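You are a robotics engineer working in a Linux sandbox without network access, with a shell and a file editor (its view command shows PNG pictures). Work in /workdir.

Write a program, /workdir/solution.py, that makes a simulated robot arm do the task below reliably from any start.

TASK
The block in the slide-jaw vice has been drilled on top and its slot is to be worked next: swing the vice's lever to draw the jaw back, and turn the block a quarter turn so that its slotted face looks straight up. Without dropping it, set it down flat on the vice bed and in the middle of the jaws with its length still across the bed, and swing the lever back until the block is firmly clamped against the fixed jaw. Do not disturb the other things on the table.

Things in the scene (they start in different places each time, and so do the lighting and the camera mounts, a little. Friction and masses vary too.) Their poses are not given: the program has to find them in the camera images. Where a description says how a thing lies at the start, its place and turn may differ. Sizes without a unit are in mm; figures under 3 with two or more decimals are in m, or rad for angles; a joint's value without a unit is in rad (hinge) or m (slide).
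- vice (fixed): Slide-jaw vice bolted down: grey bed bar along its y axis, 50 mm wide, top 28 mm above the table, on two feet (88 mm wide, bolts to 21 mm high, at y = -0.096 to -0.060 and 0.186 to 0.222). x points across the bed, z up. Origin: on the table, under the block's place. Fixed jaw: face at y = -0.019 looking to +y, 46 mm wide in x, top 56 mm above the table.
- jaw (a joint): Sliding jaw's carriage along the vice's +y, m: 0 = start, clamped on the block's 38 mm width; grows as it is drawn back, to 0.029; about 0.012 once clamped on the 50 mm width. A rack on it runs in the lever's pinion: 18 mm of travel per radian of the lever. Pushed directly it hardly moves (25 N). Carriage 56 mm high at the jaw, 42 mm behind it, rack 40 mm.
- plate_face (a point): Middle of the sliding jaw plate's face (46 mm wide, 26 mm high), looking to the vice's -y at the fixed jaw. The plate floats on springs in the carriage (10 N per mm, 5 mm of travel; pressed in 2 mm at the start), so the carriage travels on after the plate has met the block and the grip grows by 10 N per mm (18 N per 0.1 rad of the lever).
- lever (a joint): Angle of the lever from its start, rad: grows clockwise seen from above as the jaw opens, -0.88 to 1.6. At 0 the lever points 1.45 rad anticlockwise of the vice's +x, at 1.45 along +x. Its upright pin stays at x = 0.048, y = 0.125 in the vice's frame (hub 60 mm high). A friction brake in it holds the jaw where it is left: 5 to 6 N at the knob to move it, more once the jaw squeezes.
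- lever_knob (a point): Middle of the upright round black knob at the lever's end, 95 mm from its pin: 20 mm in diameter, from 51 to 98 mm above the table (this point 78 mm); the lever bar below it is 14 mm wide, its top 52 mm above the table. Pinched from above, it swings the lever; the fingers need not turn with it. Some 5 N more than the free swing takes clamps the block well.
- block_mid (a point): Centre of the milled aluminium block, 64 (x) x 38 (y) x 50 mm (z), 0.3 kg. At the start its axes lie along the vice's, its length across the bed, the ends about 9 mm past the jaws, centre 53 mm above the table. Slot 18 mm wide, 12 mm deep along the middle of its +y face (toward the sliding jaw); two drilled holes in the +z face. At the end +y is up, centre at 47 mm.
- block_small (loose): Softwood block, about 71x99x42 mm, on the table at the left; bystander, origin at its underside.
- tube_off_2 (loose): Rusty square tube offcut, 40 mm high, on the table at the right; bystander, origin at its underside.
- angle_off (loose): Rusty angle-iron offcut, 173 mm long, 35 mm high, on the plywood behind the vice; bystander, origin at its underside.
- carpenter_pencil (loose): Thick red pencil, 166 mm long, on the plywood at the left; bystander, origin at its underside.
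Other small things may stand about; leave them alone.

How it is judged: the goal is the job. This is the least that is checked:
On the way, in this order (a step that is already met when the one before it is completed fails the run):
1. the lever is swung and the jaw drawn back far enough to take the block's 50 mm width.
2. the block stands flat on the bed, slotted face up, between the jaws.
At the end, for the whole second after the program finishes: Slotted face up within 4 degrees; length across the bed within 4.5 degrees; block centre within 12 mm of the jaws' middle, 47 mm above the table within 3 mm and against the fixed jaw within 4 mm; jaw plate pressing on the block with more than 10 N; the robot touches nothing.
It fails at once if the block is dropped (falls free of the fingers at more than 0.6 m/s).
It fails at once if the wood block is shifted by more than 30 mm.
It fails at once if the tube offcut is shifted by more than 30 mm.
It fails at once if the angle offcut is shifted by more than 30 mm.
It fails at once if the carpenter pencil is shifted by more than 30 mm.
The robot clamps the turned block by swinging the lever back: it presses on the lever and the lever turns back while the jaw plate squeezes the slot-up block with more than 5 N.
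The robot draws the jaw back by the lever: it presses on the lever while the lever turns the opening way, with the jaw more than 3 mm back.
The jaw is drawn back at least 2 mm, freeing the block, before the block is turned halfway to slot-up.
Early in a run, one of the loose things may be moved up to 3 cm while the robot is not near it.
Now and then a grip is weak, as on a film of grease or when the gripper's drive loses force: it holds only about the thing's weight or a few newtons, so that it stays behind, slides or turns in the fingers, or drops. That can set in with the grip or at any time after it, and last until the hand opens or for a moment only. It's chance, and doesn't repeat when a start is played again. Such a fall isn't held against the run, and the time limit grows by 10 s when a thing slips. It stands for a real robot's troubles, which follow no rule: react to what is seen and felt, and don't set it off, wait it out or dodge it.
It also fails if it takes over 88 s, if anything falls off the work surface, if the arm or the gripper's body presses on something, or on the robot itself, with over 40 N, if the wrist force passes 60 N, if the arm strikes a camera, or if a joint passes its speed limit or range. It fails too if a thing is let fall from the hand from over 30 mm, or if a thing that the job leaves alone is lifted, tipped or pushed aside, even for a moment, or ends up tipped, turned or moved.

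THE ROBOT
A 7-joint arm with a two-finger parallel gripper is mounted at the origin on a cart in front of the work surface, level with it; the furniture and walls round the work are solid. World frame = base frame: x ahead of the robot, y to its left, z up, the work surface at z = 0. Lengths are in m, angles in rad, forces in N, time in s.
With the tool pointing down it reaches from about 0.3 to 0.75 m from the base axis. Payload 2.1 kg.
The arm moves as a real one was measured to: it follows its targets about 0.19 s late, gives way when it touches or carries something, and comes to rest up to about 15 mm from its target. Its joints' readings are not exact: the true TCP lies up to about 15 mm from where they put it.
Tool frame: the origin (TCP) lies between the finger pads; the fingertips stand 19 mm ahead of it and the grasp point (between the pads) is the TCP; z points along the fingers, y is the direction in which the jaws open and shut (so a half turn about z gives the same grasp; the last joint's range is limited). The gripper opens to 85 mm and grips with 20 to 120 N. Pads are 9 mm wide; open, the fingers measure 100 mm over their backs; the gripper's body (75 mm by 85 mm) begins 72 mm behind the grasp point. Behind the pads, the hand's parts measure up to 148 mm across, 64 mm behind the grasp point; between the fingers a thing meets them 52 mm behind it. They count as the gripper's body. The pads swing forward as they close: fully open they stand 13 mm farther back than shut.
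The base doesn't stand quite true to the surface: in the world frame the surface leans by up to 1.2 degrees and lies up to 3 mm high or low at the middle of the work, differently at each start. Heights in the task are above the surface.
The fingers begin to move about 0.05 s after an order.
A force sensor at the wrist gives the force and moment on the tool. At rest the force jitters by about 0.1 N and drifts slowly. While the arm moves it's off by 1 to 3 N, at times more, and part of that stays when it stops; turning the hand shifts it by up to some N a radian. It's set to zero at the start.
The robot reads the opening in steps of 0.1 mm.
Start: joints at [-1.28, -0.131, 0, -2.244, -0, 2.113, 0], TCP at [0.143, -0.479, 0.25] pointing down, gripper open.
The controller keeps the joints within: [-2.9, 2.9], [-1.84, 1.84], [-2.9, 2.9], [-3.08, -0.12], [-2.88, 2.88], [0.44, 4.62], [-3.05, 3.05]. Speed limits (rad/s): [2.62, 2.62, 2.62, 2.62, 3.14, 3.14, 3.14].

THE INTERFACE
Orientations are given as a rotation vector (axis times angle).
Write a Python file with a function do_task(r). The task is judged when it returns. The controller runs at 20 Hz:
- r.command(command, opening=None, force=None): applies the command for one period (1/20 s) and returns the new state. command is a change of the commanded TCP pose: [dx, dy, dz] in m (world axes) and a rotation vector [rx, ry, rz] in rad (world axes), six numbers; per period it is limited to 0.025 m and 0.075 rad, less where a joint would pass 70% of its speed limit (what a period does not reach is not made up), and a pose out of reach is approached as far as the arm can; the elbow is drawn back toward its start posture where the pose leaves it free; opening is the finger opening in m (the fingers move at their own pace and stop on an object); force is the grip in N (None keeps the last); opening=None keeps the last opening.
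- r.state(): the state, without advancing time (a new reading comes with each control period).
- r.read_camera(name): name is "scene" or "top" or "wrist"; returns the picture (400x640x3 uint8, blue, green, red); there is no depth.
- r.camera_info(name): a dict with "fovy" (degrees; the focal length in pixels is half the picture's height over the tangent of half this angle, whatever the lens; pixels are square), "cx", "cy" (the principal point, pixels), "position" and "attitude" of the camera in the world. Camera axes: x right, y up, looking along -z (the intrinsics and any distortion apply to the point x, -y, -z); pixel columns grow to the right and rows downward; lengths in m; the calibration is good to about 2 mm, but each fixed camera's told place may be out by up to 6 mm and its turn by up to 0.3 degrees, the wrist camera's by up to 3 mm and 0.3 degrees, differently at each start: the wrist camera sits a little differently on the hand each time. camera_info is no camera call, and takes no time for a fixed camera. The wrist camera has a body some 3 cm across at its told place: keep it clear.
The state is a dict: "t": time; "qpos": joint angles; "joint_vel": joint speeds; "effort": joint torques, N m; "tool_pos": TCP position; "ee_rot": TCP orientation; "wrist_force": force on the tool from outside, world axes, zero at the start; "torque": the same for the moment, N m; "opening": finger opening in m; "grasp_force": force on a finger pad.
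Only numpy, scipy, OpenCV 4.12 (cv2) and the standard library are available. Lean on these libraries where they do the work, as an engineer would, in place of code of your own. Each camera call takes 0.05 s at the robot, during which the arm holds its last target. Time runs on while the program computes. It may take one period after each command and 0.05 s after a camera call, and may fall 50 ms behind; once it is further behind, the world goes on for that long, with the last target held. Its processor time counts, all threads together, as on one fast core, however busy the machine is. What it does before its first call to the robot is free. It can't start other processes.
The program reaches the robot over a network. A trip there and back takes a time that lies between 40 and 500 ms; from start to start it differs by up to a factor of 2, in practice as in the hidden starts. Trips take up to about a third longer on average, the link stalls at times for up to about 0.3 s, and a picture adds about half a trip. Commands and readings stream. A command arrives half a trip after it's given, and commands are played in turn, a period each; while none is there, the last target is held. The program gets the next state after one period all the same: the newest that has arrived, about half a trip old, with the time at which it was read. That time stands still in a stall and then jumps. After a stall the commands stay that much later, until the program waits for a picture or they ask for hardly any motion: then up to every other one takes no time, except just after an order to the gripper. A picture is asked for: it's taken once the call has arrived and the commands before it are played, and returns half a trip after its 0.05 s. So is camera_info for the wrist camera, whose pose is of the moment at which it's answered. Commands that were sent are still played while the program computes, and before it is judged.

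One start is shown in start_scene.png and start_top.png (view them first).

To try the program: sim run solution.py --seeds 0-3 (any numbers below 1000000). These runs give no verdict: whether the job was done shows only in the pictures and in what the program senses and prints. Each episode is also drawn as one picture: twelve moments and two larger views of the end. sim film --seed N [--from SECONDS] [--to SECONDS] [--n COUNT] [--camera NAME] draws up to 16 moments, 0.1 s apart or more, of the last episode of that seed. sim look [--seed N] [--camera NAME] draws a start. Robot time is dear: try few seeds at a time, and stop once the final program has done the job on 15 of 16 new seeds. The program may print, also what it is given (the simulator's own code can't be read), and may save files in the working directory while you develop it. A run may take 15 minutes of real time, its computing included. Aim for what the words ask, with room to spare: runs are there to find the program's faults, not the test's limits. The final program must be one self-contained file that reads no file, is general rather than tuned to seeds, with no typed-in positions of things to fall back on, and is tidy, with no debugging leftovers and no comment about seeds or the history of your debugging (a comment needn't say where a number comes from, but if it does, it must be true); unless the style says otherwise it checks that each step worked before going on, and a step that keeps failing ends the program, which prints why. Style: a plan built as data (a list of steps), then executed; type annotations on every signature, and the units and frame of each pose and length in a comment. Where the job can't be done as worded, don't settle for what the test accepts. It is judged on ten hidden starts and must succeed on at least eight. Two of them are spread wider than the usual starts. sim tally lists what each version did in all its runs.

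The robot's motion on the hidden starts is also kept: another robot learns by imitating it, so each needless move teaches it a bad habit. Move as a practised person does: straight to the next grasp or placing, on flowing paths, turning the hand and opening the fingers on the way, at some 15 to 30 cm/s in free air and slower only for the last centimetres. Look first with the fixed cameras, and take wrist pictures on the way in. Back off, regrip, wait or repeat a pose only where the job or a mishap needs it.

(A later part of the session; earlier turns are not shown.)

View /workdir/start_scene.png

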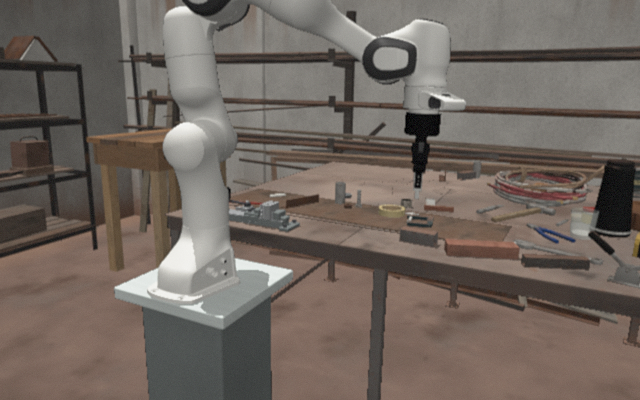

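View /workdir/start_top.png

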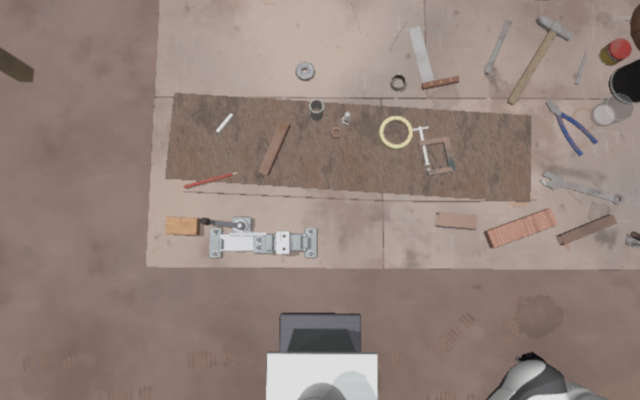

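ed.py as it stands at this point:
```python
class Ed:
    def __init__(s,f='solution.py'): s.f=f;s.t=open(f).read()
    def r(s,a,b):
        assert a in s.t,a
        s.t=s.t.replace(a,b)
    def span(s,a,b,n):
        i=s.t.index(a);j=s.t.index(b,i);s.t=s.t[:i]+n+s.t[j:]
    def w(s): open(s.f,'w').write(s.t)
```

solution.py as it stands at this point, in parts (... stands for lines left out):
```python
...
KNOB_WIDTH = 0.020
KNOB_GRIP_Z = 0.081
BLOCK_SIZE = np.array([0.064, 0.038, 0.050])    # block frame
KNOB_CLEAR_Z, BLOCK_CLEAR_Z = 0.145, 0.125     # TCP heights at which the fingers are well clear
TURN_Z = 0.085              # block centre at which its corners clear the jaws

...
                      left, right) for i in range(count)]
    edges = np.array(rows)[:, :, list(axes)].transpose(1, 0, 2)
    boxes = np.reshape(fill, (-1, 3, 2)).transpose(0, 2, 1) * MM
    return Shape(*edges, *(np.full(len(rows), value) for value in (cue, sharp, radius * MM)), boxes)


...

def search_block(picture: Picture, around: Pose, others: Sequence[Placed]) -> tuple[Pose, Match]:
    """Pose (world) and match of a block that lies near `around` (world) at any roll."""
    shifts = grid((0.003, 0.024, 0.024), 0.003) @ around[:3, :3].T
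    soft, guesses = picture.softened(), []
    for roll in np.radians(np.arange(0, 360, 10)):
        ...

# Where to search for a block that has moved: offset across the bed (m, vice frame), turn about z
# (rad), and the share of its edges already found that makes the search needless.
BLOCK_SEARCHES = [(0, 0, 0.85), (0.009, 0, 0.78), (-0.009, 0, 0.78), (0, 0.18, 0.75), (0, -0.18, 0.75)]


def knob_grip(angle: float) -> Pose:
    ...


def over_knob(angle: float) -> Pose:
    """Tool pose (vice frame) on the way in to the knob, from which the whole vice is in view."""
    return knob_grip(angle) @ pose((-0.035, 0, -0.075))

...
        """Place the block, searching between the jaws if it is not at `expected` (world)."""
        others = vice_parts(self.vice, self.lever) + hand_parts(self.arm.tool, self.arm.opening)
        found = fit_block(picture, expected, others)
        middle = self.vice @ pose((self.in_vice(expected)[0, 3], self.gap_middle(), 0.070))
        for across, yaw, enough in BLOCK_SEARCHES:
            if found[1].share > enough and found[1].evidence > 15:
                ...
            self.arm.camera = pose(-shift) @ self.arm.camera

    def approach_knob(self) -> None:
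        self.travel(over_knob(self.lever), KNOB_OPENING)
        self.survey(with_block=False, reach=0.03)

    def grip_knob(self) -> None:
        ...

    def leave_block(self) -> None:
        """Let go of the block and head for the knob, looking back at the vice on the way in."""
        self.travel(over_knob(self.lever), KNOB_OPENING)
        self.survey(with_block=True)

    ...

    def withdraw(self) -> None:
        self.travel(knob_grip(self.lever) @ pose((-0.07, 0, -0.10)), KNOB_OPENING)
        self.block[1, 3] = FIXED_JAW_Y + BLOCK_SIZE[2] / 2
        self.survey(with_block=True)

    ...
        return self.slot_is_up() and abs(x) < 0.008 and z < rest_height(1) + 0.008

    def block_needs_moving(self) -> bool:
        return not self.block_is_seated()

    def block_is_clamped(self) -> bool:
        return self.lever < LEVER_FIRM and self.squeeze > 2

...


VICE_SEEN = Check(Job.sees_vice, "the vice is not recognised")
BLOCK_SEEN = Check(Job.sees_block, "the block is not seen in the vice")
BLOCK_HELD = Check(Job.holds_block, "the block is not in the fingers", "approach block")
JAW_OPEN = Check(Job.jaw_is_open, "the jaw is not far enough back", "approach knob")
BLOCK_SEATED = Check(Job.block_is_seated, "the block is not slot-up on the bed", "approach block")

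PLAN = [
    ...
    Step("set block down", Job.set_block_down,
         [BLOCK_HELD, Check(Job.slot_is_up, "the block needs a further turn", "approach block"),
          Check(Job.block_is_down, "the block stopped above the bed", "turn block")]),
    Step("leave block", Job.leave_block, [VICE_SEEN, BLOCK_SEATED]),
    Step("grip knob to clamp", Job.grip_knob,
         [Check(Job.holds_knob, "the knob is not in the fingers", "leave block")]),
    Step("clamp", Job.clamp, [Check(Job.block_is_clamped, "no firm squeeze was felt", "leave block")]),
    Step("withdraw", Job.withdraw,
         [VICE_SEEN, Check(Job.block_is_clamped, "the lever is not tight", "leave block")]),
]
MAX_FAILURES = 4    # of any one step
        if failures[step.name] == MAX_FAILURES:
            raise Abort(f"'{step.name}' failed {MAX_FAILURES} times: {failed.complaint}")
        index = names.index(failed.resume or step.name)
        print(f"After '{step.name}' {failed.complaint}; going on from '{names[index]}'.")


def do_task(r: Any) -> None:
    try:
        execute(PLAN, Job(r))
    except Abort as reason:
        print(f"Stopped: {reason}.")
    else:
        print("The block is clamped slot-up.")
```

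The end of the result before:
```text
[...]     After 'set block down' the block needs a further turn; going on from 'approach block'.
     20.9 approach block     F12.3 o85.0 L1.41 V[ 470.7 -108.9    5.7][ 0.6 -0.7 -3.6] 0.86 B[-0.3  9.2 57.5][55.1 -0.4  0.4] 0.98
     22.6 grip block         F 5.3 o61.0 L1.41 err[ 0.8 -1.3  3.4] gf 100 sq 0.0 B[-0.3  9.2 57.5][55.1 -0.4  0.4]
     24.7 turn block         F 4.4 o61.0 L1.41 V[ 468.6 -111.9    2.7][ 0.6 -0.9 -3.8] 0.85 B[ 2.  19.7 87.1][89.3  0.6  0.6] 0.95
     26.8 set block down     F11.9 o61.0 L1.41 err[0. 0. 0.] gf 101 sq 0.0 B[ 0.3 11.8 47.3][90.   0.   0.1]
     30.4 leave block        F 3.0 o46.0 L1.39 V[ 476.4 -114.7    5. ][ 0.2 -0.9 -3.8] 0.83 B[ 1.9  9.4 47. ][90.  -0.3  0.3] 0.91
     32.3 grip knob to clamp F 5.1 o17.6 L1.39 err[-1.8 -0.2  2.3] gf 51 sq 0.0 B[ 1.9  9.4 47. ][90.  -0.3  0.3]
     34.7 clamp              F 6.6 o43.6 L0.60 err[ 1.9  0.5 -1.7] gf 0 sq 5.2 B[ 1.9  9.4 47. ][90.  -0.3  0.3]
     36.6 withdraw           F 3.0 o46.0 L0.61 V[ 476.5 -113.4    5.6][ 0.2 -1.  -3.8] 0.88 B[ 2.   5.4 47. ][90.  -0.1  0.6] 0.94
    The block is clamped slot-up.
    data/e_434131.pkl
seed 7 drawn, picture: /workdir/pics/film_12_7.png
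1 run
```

```bash
cd /workdir; python3 - <<'E'
from ed import Ed
e=Ed()
e.r('''        self.travel(over_knob(self.lever), KNOB_OPENING)
        self.survey(with_block=True)''','''        self.travel(over_knob(self.lever), KNOB_OPENING)
        self.survey(with_block=self.jaw_is_open())''')
e.r('[VICE_SEEN, BLOCK_SEATED]),','''
         [VICE_SEEN, BLOCK_SEEN,
          Check(Job.block_is_seated, "the block is not slot-up on the bed", "approach block")]),''')
e.r('Job.leave_block, \n','Job.leave_block,\n')
e.span('BLOCK_SEATED = ','\nPLAN','')
e.r('"the block is not seen in the vice")','"the block is not seen in the vice", "approach block")')
e.r('return not self.block_is_seated()','return not self.block_is_seated() or abs(self.block[0, 3]) > 0.005')
e.r('''"the lever is not tight", "leave block")]),''','''"the lever is not tight", "leave block"),
          Check(Job.block_is_home, "the block is not flat against the fixed jaw", "approach knob")]),''')
e.r('''    def block_is_clamped''','''    def block_is_home(self) -> bool:
        return self.slot_is_up() and abs(self.block[1, 3] - CLAMPED_Y) < 0.004

    def block_is_clamped''')
e.r('self.block[1, 3] = FIXED_JAW_Y + BLOCK_SIZE[2] / 2','self.block[1, 3] = CLAMPED_Y')
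e.r('KNOB_CLEAR_Z, BLOCK_CLEAR_Z =','CLAMPED_Y = FIXED_JAW_Y + BLOCK_SIZE[2] / 2     # centre of the turned block at the fixed jaw\nKNOB_CLEAR_Z, BLOCK_CLEAR_Z =')
e.r('self.gap_middle(), 0.070))','self.gap_middle(), 0.072))');e.r('(0.003, 0.024, 0.024)','(0.003, 0.024, 0.027)')
e.r('from which the whole vice is in view','from which the vice is in view')
e.span('def do_task','        print("The block is clamped slot-up.")','''def do_task(r: Any) -> None:
    job = Job(r)
    try:
        execute(PLAN, job)
    except Abort as reason:
        print(f"Stopped: {reason}.")
    else:
''')
e.r('        print("The block is clamped slot-up.")','''        print(f"Clamped slot-up: lever at {job.lever:.2f} rad, {job.squeeze:.1f} N over the free "
              f"swing; block {job.block[0, 3] / MM:+.1f} mm from the jaws' middle and "
              f"{(job.block[1, 3] - CLAMPED_Y) / MM:+.1f} mm from the fixed jaw.")''')
e.r('''print(f"After '{step.name}' {failed.complaint}; going on from '{names[index]}'.")''','''print(f"At {job.arm.state['t']:.1f} s, after '{step.name}', {failed.complaint}; "
              f"going on from '{names[index]}'.")''')
e.r('''    Step("clamp", Job.clamp, [Check''','''    Step("clamp", Job.clamp,
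         [Check''')
e.r('''(0, 0.18, 0.75), (0, -0.18, 0.75)]''','''
                  (0, 0.18, 0.75), (0, -0.18, 0.75)]''');e.r('0.78), \n','0.78),\n')
e.r('''    return Shape(*edges, *(np.full(len(rows), value) for value in (cue, sharp, radius * MM)), boxes)''','''    traits = (np.full(len(rows), value) for value in (cue, sharp, radius * MM))
    return Shape(*edges, *traits, boxes)''')
e.w()
E
awk 'length>102{print FILENAME": "FNR}' solution.py; sed -n '1,75p;/^# -* arm/,$p' solution.py | head -c 29000
```

```text
"""Open a slide-jaw vice, turn its block slot-up and clamp it again.

The top camera finds the vice. Wrist pictures taken on the way in are matched against an edge
model of the vice and the block. The block is gripped by its ends with the hand leaning one way
along the bed and set down with the hand leaning the other way, which makes the quarter turn.

Units: m, rad, N and s, unless a name or comment says mm or px. A Pose is a 4x4 matrix.
Frames:
  world  the robot's base, as its joint readings place things
  vice   origin on the table under the block; x across the bed, y toward the sliding jaw, z up
  lever  origin on the table under the pin; x toward the knob, z up
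  block  origin at its centre; x along its length, y out of the slotted face
  tool   origin at the TCP; z along the fingers, y the way they open
  camera x right, y up, looking along -z
"""
from collections import Counter, deque
from copy import copy
from typing import Any, Callable, NamedTuple, Optional, Sequence

import cv2
import numpy as np
from scipy.interpolate import BSpline
from scipy.optimize import least_squares
from scipy.spatial.transform import Rotation

Array = np.ndarray
Pose = np.ndarray
Vector = Sequence[float] | Array
MM = 0.001

# Vice and block (m, vice frame; lever angles in rad from the start, growing as the jaw opens).
PIN = np.array([0.048, 0.125, 0.0])
LEVER_HEADING = 1.45        # of the lever at angle 0, anticlockwise from +x
LEVER_LENGTH = 0.095
LEVER_OPEN = 1.45           # leaves 62 mm between the jaws
LEVER_WIDE_ENOUGH = 1.25    # leaves 58 mm
LEVER_TOUCHING = 0.78       # the plate meets the turned block
LEVER_FIRM = 0.69           # about 16 N on the turned block
LEVER_CLAMPED = 0.64        # about 25 N
LEVER_TIGHTEST = 0.58       # about 36 N, with 1.4 mm of spring travel left
FREE_SWING = 5.5            # N at the knob
JAW_PER_RAD = 0.018
FIXED_JAW_Y = -0.019
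FREE_PLATE_Y = 0.017        # face of the unloaded plate at lever angle 0
BED_Z = 0.028
KNOB_WIDTH = 0.020
KNOB_GRIP_Z = 0.081
BLOCK_SIZE = np.array([0.064, 0.038, 0.050])    # block frame
CLAMPED_Y = FIXED_JAW_Y + BLOCK_SIZE[2] / 2     # centre of the turned block at the fixed jaw
KNOB_CLEAR_Z, BLOCK_CLEAR_Z = 0.145, 0.125     # TCP heights at which the fingers are well clear
TURN_Z = 0.085              # block centre at which its corners clear the jaws

# Hand (m, tool frame; rad; N; m/s; rad/s; s).
HAND_DOWN = Rotation.from_euler("ZX", [np.pi / 2, np.pi])   # opens along x, camera toward -y
MAX_LEAN = np.radians(53)   # beyond this the hand comes too near the jaws
FULL_OPENING, KNOB_OPENING = 0.085, 0.046
PAD_SETBACK = 0.004         # the pads stand behind the TCP when open to the block's length
BLOCK_GRIP, KNOB_GRIP = 90.0, 50.0
FORCE_LIMIT = 30.0
FAST, NEAR, SLOW = 0.30, 0.11, 0.025
TURN_RATE, JOINT_RATE = 1.15, 1.45
PERIOD, ARM_LAG = 0.05, 0.19
PATH_POINTS = 36

# The arm's links (modified Denavit-Hartenberg: length m, offset m, twist rad), and its joints'
# dead band (rad), extra lag (s) and sag under the block (m), as estimated from logged moves.
LINKS = [(0, 0.333, 0), (0, 0, -np.pi / 2), (0, 0.316, np.pi / 2), (0.0825, 0, np.pi / 2),
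         (-0.0825, 0.384, -np.pi / 2), (0, 0, np.pi / 2), (0.088, 0, np.pi / 2)]
DEAD_BAND = np.array([0.0015, 0.003, 0.001, 0.003, 0.015, 0.009, 0.014])
EXTRA_LAG = np.array([-0.04, 0.015, -0.03, 0.015, 0.0, 0.0, 0.0])
BLOCK_SAG = 0.004


class Abort(Exception):
    """The job cannot go on; the message says why."""
# ---------------------------------------------------------------- arm

def to_coordinates(tools: Sequence[Pose]) -> Array:
    """Tool poses as rows of position (m) and turn from pointing down (rad, about z, x, y)."""
    matrices = np.array(tools)
    turns = Rotation.from_matrix(matrices[:, :3, :3]) * HAND_DOWN.inv()
    return np.c_[matrices[:, :3, 3], turns.as_euler("ZXY")]


def hand(position: Vector, yaw: float = 0.0, lean: float = 0.0, tip: float = 0.0) -> Pose:
    """Tool pose at `position` (m), turned from pointing down about z, x and y (rad)."""
    return pose(position, (Rotation.from_euler("ZXY", [yaw, lean, tip]) * HAND_DOWN).as_rotvec())


def curve(tools: Sequence[Pose]) -> list[Pose]:
    """A smooth path from the first tool pose (world) to the last, rounding those between."""
    degree = min(2, len(tools) - 1)
    knots = np.r_[[0] * degree, np.linspace(0, 1, len(tools) - degree + 1), [1] * degree]
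    spline = BSpline(knots, to_coordinates(tools), degree)
    return [hand(row[:3], *row[3:]) for row in spline(np.linspace(0, 1, PATH_POINTS))]


def jacobian(joints: Array, tcp: Array) -> Array:
    """Motion (m, rad; world axes) of the point `tcp` (m, world) per rad of each joint."""
    frame, frames = pose(), []
    for (length, offset, twist), angle in zip(LINKS, joints):
        frame = frame @ pose((length, 0, 0), (twist, 0, 0)) @ pose((0, 0, offset), (0, 0, angle))
        frames.append(frame[:3, 2:])
    axes, origins = np.moveaxis(frames, 2, 0)
    return np.c_[np.cross(axes, tcp - origins), axes].T


class Arm:
    """Follows tool poses (world), making up for the friction and sag of the compliant arm."""

    def __init__(self, robot: Any) -> None:
        self.robot = robot
        self.lens = robot.camera_info("wrist")
        self.state = robot.state()
        self.camera = (np.linalg.inv(self.tool)     # tool frame
                       @ pose(self.lens["position"], self.lens["attitude"]))
        self.goal = self.sent = self.tool           # world: where it should be, what it was told
        self.trim = np.zeros(6)                     # m, rad; world axes
        self.goals, self.trims = deque([self.goal] * 20, 20), deque([self.trim] * 20, 20)
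        self.lag = 14                               # periods from order to reading; look() times it
        self.sliding = np.zeros(7)                  # which way each joint last went, -1 to 1
        self.sag = 0.0                              # m
        self.give = np.zeros(3)                     # m/N along the tool axes
        self.rest_force = np.zeros(3)               # N, world axes: read before the last grip
        self.fingers = (FULL_OPENING, KNOB_GRIP)    # m, N

    @property
    def tool(self) -> Pose:
        """Tool pose as read (world)."""
        return pose(self.state["tool_pos"], self.state["ee_rot"])

    @property
    def force(self) -> Array:
        """Force on the tool (N, world axes)."""
        return np.asarray(self.state["wrist_force"])

    @property
    def opening(self) -> float:
        """Gap between the pads (m)."""
        return float(self.state["opening"])

    def joints_at(self, target: Pose, joints: Array, tool: Pose) -> Array:
        """Joint angles (rad) for `target`, from those at the nearby pose `tool` (both world)."""
        return joints + np.linalg.pinv(jacobian(joints, tool[:3, 3]), 0.01) @ difference(target, tool)

    def lead(self, goal: Pose) -> Array:
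        """How far (m, rad; world axes) the order must run ahead for the arm to follow `goal`."""
        motion = jacobian(self.joints_at(goal, self.state["qpos"], self.tool), goal[:3, 3])
        turns = np.linalg.pinv(motion, 0.01) @ difference(goal, self.goal)
        self.sliding += (np.sign(turns) - self.sliding) * np.minimum(np.abs(turns) / 0.004, 0.5)
        self.sliding *= 0.985       # friction relaxes at rest
        ahead = motion @ (DEAD_BAND * self.sliding + EXTRA_LAG * turns / PERIOD)
        return ahead + (0, 0, self.sag, 0, 0, 0)

    def step(self, goal: Pose, trimming: bool = True) -> None:
        """Aim at `goal` (world) for one period."""
        change = difference(nudged(goal, self.trim + self.lead(goal)), self.sent)
        change /= max(1.0, np.linalg.norm(change[:3]) / 0.024, np.linalg.norm(change[3:]) / 0.074)
        self.goal, self.sent = goal, nudged(self.sent, change)
        self.goals.append(goal)
        self.trims.append(self.trim)
        before = self.state["t"]
        self.state = self.robot.command(change, *self.fingers)
        if trimming and self.state["t"] > before:
            self.adjust_trim()

    def adjust_trim(self) -> None:
        """Add up the tracking error, less the corrections that are still on their way."""
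        tool, limit = self.tool, np.array([0.006] * 3 + [0.03] * 3)     # m, rad
        # The link's delay varies, so the tool is held against the nearest goal that may be due.
        errors = np.array([difference(self.goals[-self.lag - i], tool) for i in range(6)])
        error = errors[np.linalg.norm(errors / limit, axis=1).argmin()]
        error -= self.trim - self.trims[-2 - self.lag]
        error[:3] += tool[:3, :3] @ (self.give * ((self.force - self.rest_force) @ tool[:3, :3]))
        rush = difference(self.goal, self.goals[-4 - self.lag]) / (5 * limit)
        calm = 1 / (1 + rush @ rush)    # errors at speed pass by themselves
        trim = self.trim * (0.97 + 0.03 * calm) + 0.3 * calm * np.clip(error, -limit, limit)
        self.trim = np.clip(trim, -6 * limit, 6 * limit)

    def follow(self, path: Sequence[Pose], speed: float, until: Callable[[], bool],
               creep: float = 0.0) -> bool:
        """Run through close-set tool poses (world) at up to `speed` (m/s), slowly for the last
        `creep` (m). False if `until` or a collision stopped it."""
        joints, times = self.joints_at(path[0], self.state["qpos"], self.tool), [0.0]
        for a, b in zip(path, path[1:]):
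            shift, turn = np.linalg.norm(difference(b, a).reshape(2, 3), axis=1)
            gone, left = (np.linalg.norm(path[i][:3, 3] - b[:3, 3]) for i in (0, -1))
            pace = SLOW if left < creep else min(speed, 0.8 * NEAR + 1.8 * gone)
            earlier, joints = joints, self.joints_at(b, joints, a)
            times.append(times[-1] + max(shift / pace, turn / TURN_RATE,
                                         np.abs(joints - earlier).max() / JOINT_RATE))
        ramp = np.hanning(9 + round(6 * speed / FAST))[1:-1]
        ticks = PERIOD * np.arange(2 - len(ramp), times[-1] / PERIOD + len(ramp))
        rows = np.transpose([np.convolve(np.interp(ticks, times, column), ramp / ramp.sum(), "valid")
                             for column in to_coordinates(path).T])
        allowed = max(FORCE_LIMIT, np.linalg.norm(self.force) + 5)
        for row in rows:
            self.step(hand(row[:3], *row[3:]))
            if until() or np.linalg.norm(self.force) > allowed:
                self.relax()
                return False
        return True

    def move(self, poses: Sequence[Pose], speed: float, until: Callable[[], bool] = lambda: False,
             creep: float = 0.0) -> bool:
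        """Go to the last of `poses` (world), rounding the others; otherwise as `follow`."""
        return self.follow(curve([self.goal, *poses]), speed, until, creep)

    def relax(self) -> None:
        """Stop pushing: make the place where the tool is its goal."""
        self.goal, self.trim, self.sliding = self.tool, np.zeros(6), np.zeros(7)
        self.goals.extend([self.goal] * 20)
        self.trims.extend([self.trim] * 20)

    def wait(self, ready: Callable[[], bool], longest: float, trimming: bool = True) -> None:
        """Hold the goal until `ready`, for at most `longest` seconds."""
        for _ in range(round(longest / PERIOD)):
            self.step(self.goal, trimming)
            if ready():
                return

    def arrive(self, tolerance: Vector) -> None:
        """Let the tool catch up with its goal to within `tolerance` (m, along the tool axes)."""
        def there() -> bool:
            error = difference(self.goal, self.tool)
            coast = 0.25 * jacobian(self.state["qpos"], self.tool[:3, 3]) @ self.state["joint_vel"]
            now, later = np.abs(np.array([error, error - coast])[:, :3] @ self.goal[:3, :3])
            return bool((np.maximum(now / 2, later) < tolerance).all()
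                        and np.linalg.norm(error[3:]) < 0.025)

        self.wait(there, 1.6)

    def slower_than(self, rate: float) -> bool:
        """Whether every joint turns at less than `rate` (rad/s)."""
        return bool(np.abs(self.state["joint_vel"]).max() < rate)

    def grip(self, width: float, force: float) -> None:
        """Close on a thing `width` (m) wide, and wait for the fingers to stop."""
        self.fingers, self.rest_force = (0.0, force), self.force
        readings: dict[float, float] = {}

        def stopped() -> bool:
            readings[self.state["t"]] = self.opening
            return self.opening < width + 0.006 and np.ptp(list(readings.values())[-3:]) < 0.0005

        self.wait(stopped, 1.5)

    def release(self, opening: float) -> None:
        """Stop pushing and open the fingers to `opening` (m)."""
        self.relax()
        self.fingers, self.give, self.sag = (opening, self.fingers[1]), np.zeros(3), 0.0
        self.wait(lambda: self.opening > opening - 0.008, 1.5, trimming=False)

    def look(self) -> Picture:
        """A wrist picture, taken once the arm is slow enough for its pose to be known."""
        self.wait(lambda: self.slower_than(0.05), 1.0)
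        asked = self.state["t"]
        image = self.robot.read_camera("wrist")
        self.state = self.robot.state()
        trip = max(0.04, (self.state["t"] - asked - PERIOD) / 1.5)
        self.lag = min(self.lag, int(np.ceil((ARM_LAG + trip) / PERIOD - 0.2)))
        return Picture(image, self.lens, self.tool @ self.camera)


# ---------------------------------------------------------------- the job

# Where to search for a block that has moved: offset across the bed (m, vice frame), turn about z
# (rad), and the share of its edges already found that makes the search needless.
BLOCK_SEARCHES = [(0, 0, 0.85), (0.009, 0, 0.78), (-0.009, 0, 0.78),
                  (0, 0.18, 0.75), (0, -0.18, 0.75)]


def knob_grip(angle: float) -> Pose:
    """Tool pose (vice frame) on the knob, its pads facing the way the knob travels."""
    return hand(carry(lever_pose(angle), np.array([LEVER_LENGTH, 0, KNOB_GRIP_Z])),
                yaw=LEVER_HEADING - angle - np.pi / 2)


def over_knob(angle: float) -> Pose:
    """Tool pose (vice frame) on the way in to the knob, from which the vice is in view."""
    return knob_grip(angle) @ pose((-0.035, 0, -0.075))


def backed(tool: Pose, distance: float) -> Pose:
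    """A tool pose drawn back by `distance` (m) along the fingers."""
    return tool @ pose((0, 0, -distance))


def lean_of(tool: Pose) -> float:
    """Turn (rad) of a tool pose (vice frame) about x, from pointing down."""
    return float(np.arctan2(tool[1, 2], -tool[2, 2]))


class Job:
    """What is known of the scene, with the actions and checks that the plan is made of."""

    def __init__(self, robot: Any) -> None:
        self.arm = Arm(robot)
        self.vice = pose()                  # world; set by find_vice
        self.lever = 0.0                    # rad
        self.block = pose((0, 0, BED_Z + BLOCK_SIZE[2] / 2))    # vice frame
        self.in_hand = pose()               # the block in the tool frame, while it is held
        self.vice_match = self.block_match = self.pad_match = Match()
        self.clear_z = 0.0                  # m, vice frame: rise to this before moving on
        self.rest_push = 0.0                # N at the knob, read before it is gripped
        self.squeeze = 0.0                  # N at the knob, beyond the free swing's

    def in_vice(self, frame: Pose) -> Pose:
        """A world pose in the vice frame."""
        return np.linalg.inv(self.vice) @ frame

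    def gap_middle(self) -> float:
        """Midway between the jaws (m, vice y)."""
        return (FIXED_JAW_Y + FREE_PLATE_Y + JAW_PER_RAD * self.lever) / 2

    def hand_angle(self) -> float:
        """The lever angle (rad) at which the knob is between the fingers."""
        x, y, _ = self.in_vice(self.arm.tool)[:3, 3] - PIN
        return LEVER_HEADING - float(np.arctan2(y, x))

    def push(self) -> float:
        """The hand's closing moment about the lever's pin, as a force (N) at the knob."""
        reach = self.arm.tool[:3, 3] - carry(self.vice, PIN)
        return -float((np.cross(reach, self.arm.force) + self.arm.state["torque"])[2]) / LEVER_LENGTH

    def travel(self, target: Pose, opening: float) -> None:
        """Let go, rise clear and go to `target` (vice frame), setting the fingers to `opening`
        (m) once they are clear."""
        arm = self.arm
        if arm.fingers[0] == 0:
            arm.release(FULL_OPENING if arm.opening > KNOB_OPENING else opening)
        rise = self.clear_z - self.in_vice(arm.goal)[2, 3]
        way_out = [pose((0, 0, share * rise)) @ arm.goal for share in (0.5, 1) if rise > 0.005]
        free_z, self.clear_z = self.clear_z - 0.025, 0.0

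        def set_fingers() -> bool:
            if self.in_vice(arm.tool)[2, 3] > free_z:
                arm.fingers = (opening, KNOB_GRIP)
            return False

        if not arm.move([*way_out, self.vice @ target], FAST, set_fingers):
            raise Abort("the hand met something on its way")

    def see_vice(self, picture: Picture, others: Sequence[Placed], reach: float) -> None:
        """Place the vice and its lever afresh, since the arm's errors change with its posture.
        The vice may lie up to `reach` (m) across the picture from where it is expected."""
        shifts = grid((reach, reach, 0), reach / 12) @ picture.from_world[:3, :3]
        shift, _ = best_shift(picture, vice_parts(self.vice, self.lever), others, shifts)
        spread = np.array([0.005] * 3 + [0.004, 0.004, 0.008, 0.04])     # m, rad
        vice, lever, self.vice_match = fit_vice(picture, pose(shift) @ self.vice, self.lever,
                                                None, spread, others)
        if self.sees_vice():
            self.vice, self.lever = vice, lever

    def see_block(self, picture: Picture, expected: Pose) -> None:
        """Place the block, searching between the jaws if it is not at `expected` (world)."""
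        others = vice_parts(self.vice, self.lever) + hand_parts(self.arm.tool, self.arm.opening)
        found = fit_block(picture, expected, others)
        middle = self.vice @ pose((self.in_vice(expected)[0, 3], self.gap_middle(), 0.072))
        for across, yaw, enough in BLOCK_SEARCHES:
            if found[1].share > enough and found[1].evidence > 15:
                break
            other = search_block(picture, middle @ pose((across, 0, 0), (0, 0, yaw)), others)
            if other[1].evidence > found[1].evidence + 5:
                found = other
        self.block_match = found[1]
        self.block = self.in_vice(found[0] if self.sees_block() else expected)

    def survey(self, with_block: bool, reach: float = 0.018) -> None:
        """Look at the vice, and the block resting in it, with an empty hand."""
        picture = self.arm.look()
        others = hand_parts(self.arm.tool, self.arm.opening) + [(BLOCK, self.vice @ self.block)]
        self.see_vice(picture, others, reach)
        if with_block:
            self.see_block(picture, self.vice @ self.block)
            self.block = settled(self.block)

    def swing(self, end: float, done: Callable[[], bool], creep: float = 0.0) -> None:
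        """Carry the knob toward lever angle `end` (rad) until `done`, yielding across its arc,
        and let go."""
        arm = self.arm
        arm.give = np.array([0.0006, 0.0, 0.0006])

        def over() -> bool:
            if not self.holds_knob():
                return True
            self.lever = self.hand_angle()
            return done()

        arc = [self.vice @ knob_grip(angle) for angle in np.linspace(self.lever, end, PATH_POINTS)]
        if arm.follow(arc, NEAR, over, creep):
            arm.wait(over, 2.0)
        arm.release(KNOB_OPENING)

    # Actions

    def find_vice(self) -> None:
        robot = self.arm.robot
        lens = robot.camera_info("top")
        picture = Picture(robot.read_camera("top"), lens, pose(lens["position"], lens["attitude"]))
        spread = np.array([0.01, 0.01, 0.0005, 0.002, 0.002, 0.05, 0.01])   # m, rad
        self.vice, _, self.vice_match = fit_vice(picture, search_vice(picture, self.block),
                                                 self.lever, self.block, spread, [])

    def align_camera(self) -> None:
        """Correct the wrist camera's told place on the hand by where it sees the open pads."""
        picture, tool = self.arm.look(), self.arm.tool
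        shift, self.pad_match = fit(picture, lambda x: [(OPEN_PADS, tool @ pose(x))],
                                    np.full(3, 0.002), [], (9, 4, 2))
        if self.sees_pads():
            self.arm.camera = pose(-shift) @ self.arm.camera

    def approach_knob(self) -> None:
        self.travel(over_knob(self.lever), KNOB_OPENING)
        self.survey(with_block=False, reach=0.03)

    def grip_knob(self) -> None:
        target = self.vice @ knob_grip(self.lever)
        self.clear_z = KNOB_CLEAR_Z
        if self.arm.move([backed(target, 0.045), target], 1.3 * NEAR):
            self.arm.arrive((0.0025, 0.004, 0.005))
            self.rest_push = self.push()
            self.arm.grip(KNOB_WIDTH, KNOB_GRIP)

    def open_jaw(self) -> None:
        self.swing(LEVER_OPEN, lambda: self.lever > LEVER_OPEN - 0.04)

    def block_grip(self) -> Pose:
        """Tool pose (vice frame) on the block's ends, leant back by half the turn it needs."""
        lean = np.clip((roll_of(self.block) - np.pi / 2) / 2, -np.pi / 4, np.pi / 4)
        yaw = np.arctan2(self.block[1, 0], self.block[0, 0])
        return backed(hand(self.block[:3, 3], yaw, lean), -PAD_SETBACK)

    def approach_block(self) -> None:
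        self.travel(backed(self.block_grip(), 0.07), FULL_OPENING)
        self.survey(with_block=True)

    def grip_block(self) -> None:
        arm, target = self.arm, self.vice @ self.block_grip()
        self.clear_z = BLOCK_CLEAR_Z
        if arm.move([backed(target, 0.04), target], NEAR):
            arm.arrive((0.0025, 0.0025, 0.003))
            arm.grip(BLOCK_SIZE[0], BLOCK_GRIP)
            self.in_hand = np.linalg.inv(arm.tool) @ self.vice @ self.block
            self.in_hand[1, 3] = 0.0

    def placing(self) -> tuple[Pose, float]:
        """Tool pose (vice frame) that stands the held block between the jaws, and the height (m)
        of the block's centre there: slot up, or as near to it as the hand can lean."""
        options = []
        for quarters in range(-1, 4):
            height = rest_height(quarters)
            block = pose((0, self.gap_middle(), height), (quarters * np.pi / 2, 0, 0))
            tool = block @ np.linalg.inv(self.in_hand)
            options.append(((abs(lean_of(tool)) > MAX_LEAN, abs(quarters - 1)), tool, height))
        return min(options, key=lambda option: option[0])[1:]

    def turn_block(self) -> None:
        """Lift the block just clear of the jaws, turn it, and see how it now lies in the hand."""
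        arm = self.arm
        arm.sag = BLOCK_SAG
        place, height = self.placing()
        tool = self.in_vice(arm.goal)
        centre = (tool @ self.in_hand)[:3, 3]
        pivot = np.array([0, (centre[1] + self.gap_middle()) / 2, TURN_Z])      # m, vice frame
        route = [pose((pivot - centre) * (1, 1, 0.5)) @ tool, pose(pivot - centre) @ tool,
                 pose(pivot - (0, self.gap_middle(), height)) @ place]
        gripped = arm.opening

        def slipping() -> bool:
            snagged = np.linalg.norm(arm.force - arm.rest_force) > 13
            return bool(snagged or abs(arm.opening - gripped) > 0.0015)

        arm.move([self.vice @ p for p in route], NEAR, slipping)
        picture = arm.look()
        expected = arm.tool @ self.in_hand
        self.see_vice(picture, hand_parts(arm.tool, arm.opening) + [(BLOCK, expected)], 0.018)
        self.see_block(picture, expected)
        self.in_hand = np.linalg.inv(arm.tool) @ self.vice @ self.block

    def set_block_down(self) -> None:
        """Lower the block between the jaws until the bed is felt. A block that a slip has left
        far from its turn is lowered as it hangs, to be gripped afresh."""
        arm = self.arm
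        tool, centre = self.in_vice(arm.tool), self.block[:3, 3]
        place, height = self.placing()
        if np.linalg.norm(difference(place, tool)[3:]) > 0.3:
            place = pose((0, self.gap_middle(), height) - centre) @ tool

        def above(lift: float) -> Pose:
            """Tool pose (world) `lift` (m) over the place, but no higher than at the outset."""
            return self.vice @ pose((0, 0, min(lift, centre[2] - height))) @ place

        if abs(centre[1] - self.gap_middle()) > 0.003:
            arm.move([above(0.036)], NEAR)
            arm.arrive((0.003, 0.005, 0.003))
        hanging = float(arm.force[2])

        def landed() -> bool:
            self.block = self.in_vice(arm.tool @ self.in_hand)
            sunk = self.block[2, 3] < height - 0.007    # the fingers slide on down its ends
            return bool(arm.force[2] > hanging + 5 or sunk or not self.holds_block())

        arm.move([above(0.03), above(0.026), above(-0.018)], 0.5 * NEAR, landed, creep=0.028)

    def leave_block(self) -> None:
        """Let go of the block and head for the knob, looking back at the vice on the way in."""
        self.travel(over_knob(self.lever), KNOB_OPENING)
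        self.survey(with_block=self.jaw_is_open())

    def clamp(self) -> None:
        """Swing the lever back, easing into the squeeze and feeling it grow."""
        pushes: list[float] = []    # N at the knob
        free: list[float] = []

        def tight() -> bool:
            pushes.append(self.push() - self.rest_push)
            if LEVER_TOUCHING + 0.05 < self.lever < LEVER_TOUCHING + 0.4 and pushes[-1] > 3:
                free.append(min(pushes[-1], FREE_SWING + 2))
            self.squeeze = float(np.mean(pushes[-3:]) - np.median(free or [FREE_SWING]))
            enough = 5 if self.lever < LEVER_CLAMPED else 9
            return self.squeeze > enough or self.lever < LEVER_TIGHTEST

        self.swing(LEVER_TIGHTEST - 0.06, tight, creep=0.024)

    def withdraw(self) -> None:
        self.travel(knob_grip(self.lever) @ pose((-0.07, 0, -0.10)), KNOB_OPENING)
        self.block[1, 3] = CLAMPED_Y
        self.survey(with_block=True)

    # Checks

    def sees_vice(self) -> bool:
        return self.vice_match.share > 0.55

    def sees_block(self) -> bool:
        return self.block_match.share > 0.6

    def sees_pads(self) -> bool:
        return self.pad_match.share > 0.5

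    def holds(self, width: float) -> bool:
        """Whether the fingers are closed on something `width` (m) wide."""
        return self.arm.fingers[0] == 0 and -0.007 < self.arm.opening - width < 0.005

    def holds_knob(self) -> bool:
        return self.holds(KNOB_WIDTH)

    def holds_block(self) -> bool:
        return self.holds(BLOCK_SIZE[0])

    def jaw_is_open(self) -> bool:
        return self.lever > LEVER_WIDE_ENOUGH

    def block_is_down(self) -> bool:
        return self.block[2, 3] < self.placing()[1] + 0.007

    def slot_is_up(self) -> bool:
        return self.block[2, 1] > np.cos(np.radians(10))

    def block_is_seated(self) -> bool:
        x, _, z = self.block[:3, 3]
        return self.slot_is_up() and abs(x) < 0.008 and z < rest_height(1) + 0.008

    def block_needs_moving(self) -> bool:
        return not self.block_is_seated() or abs(self.block[0, 3]) > 0.005

    def block_is_home(self) -> bool:
        return self.slot_is_up() and abs(self.block[1, 3] - CLAMPED_Y) < 0.004

    def block_is_clamped(self) -> bool:
        return self.lever < LEVER_FIRM and self.squeeze > 2


# ---------------------------------------------------------------- the plan

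class Check(NamedTuple):
    passes: Callable[[Job], bool]
    complaint: str
    resume: Optional[str] = None    # the step to go back to; by default the same one


class Step(NamedTuple):
    name: str
    action: Callable[[Job], None]
    checks: list[Check]


VICE_SEEN = Check(Job.sees_vice, "the vice is not recognised")
BLOCK_SEEN = Check(Job.sees_block, "the block is not seen in the vice", "approach block")
BLOCK_HELD = Check(Job.holds_block, "the block is not in the fingers", "approach block")
JAW_OPEN = Check(Job.jaw_is_open, "the jaw is not far enough back", "approach knob")

PLAN = [
    Step("find vice", Job.find_vice, [VICE_SEEN]),
    Step("align camera", Job.align_camera, [Check(Job.sees_pads, "the pads are not recognised")]),
    Step("approach knob", Job.approach_knob, [VICE_SEEN]),
    Step("grip knob to open", Job.grip_knob,
         [Check(Job.holds_knob, "the knob is not in the fingers", "approach knob")]),
    Step("open jaw", Job.open_jaw, [JAW_OPEN]),
    Step("approach block", Job.approach_block,
         [VICE_SEEN, JAW_OPEN, BLOCK_SEEN,
          Check(Job.block_needs_moving, "the block already lies slot-up", "leave block")]),
    Step("grip block", Job.grip_block, [BLOCK_HELD]),
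```

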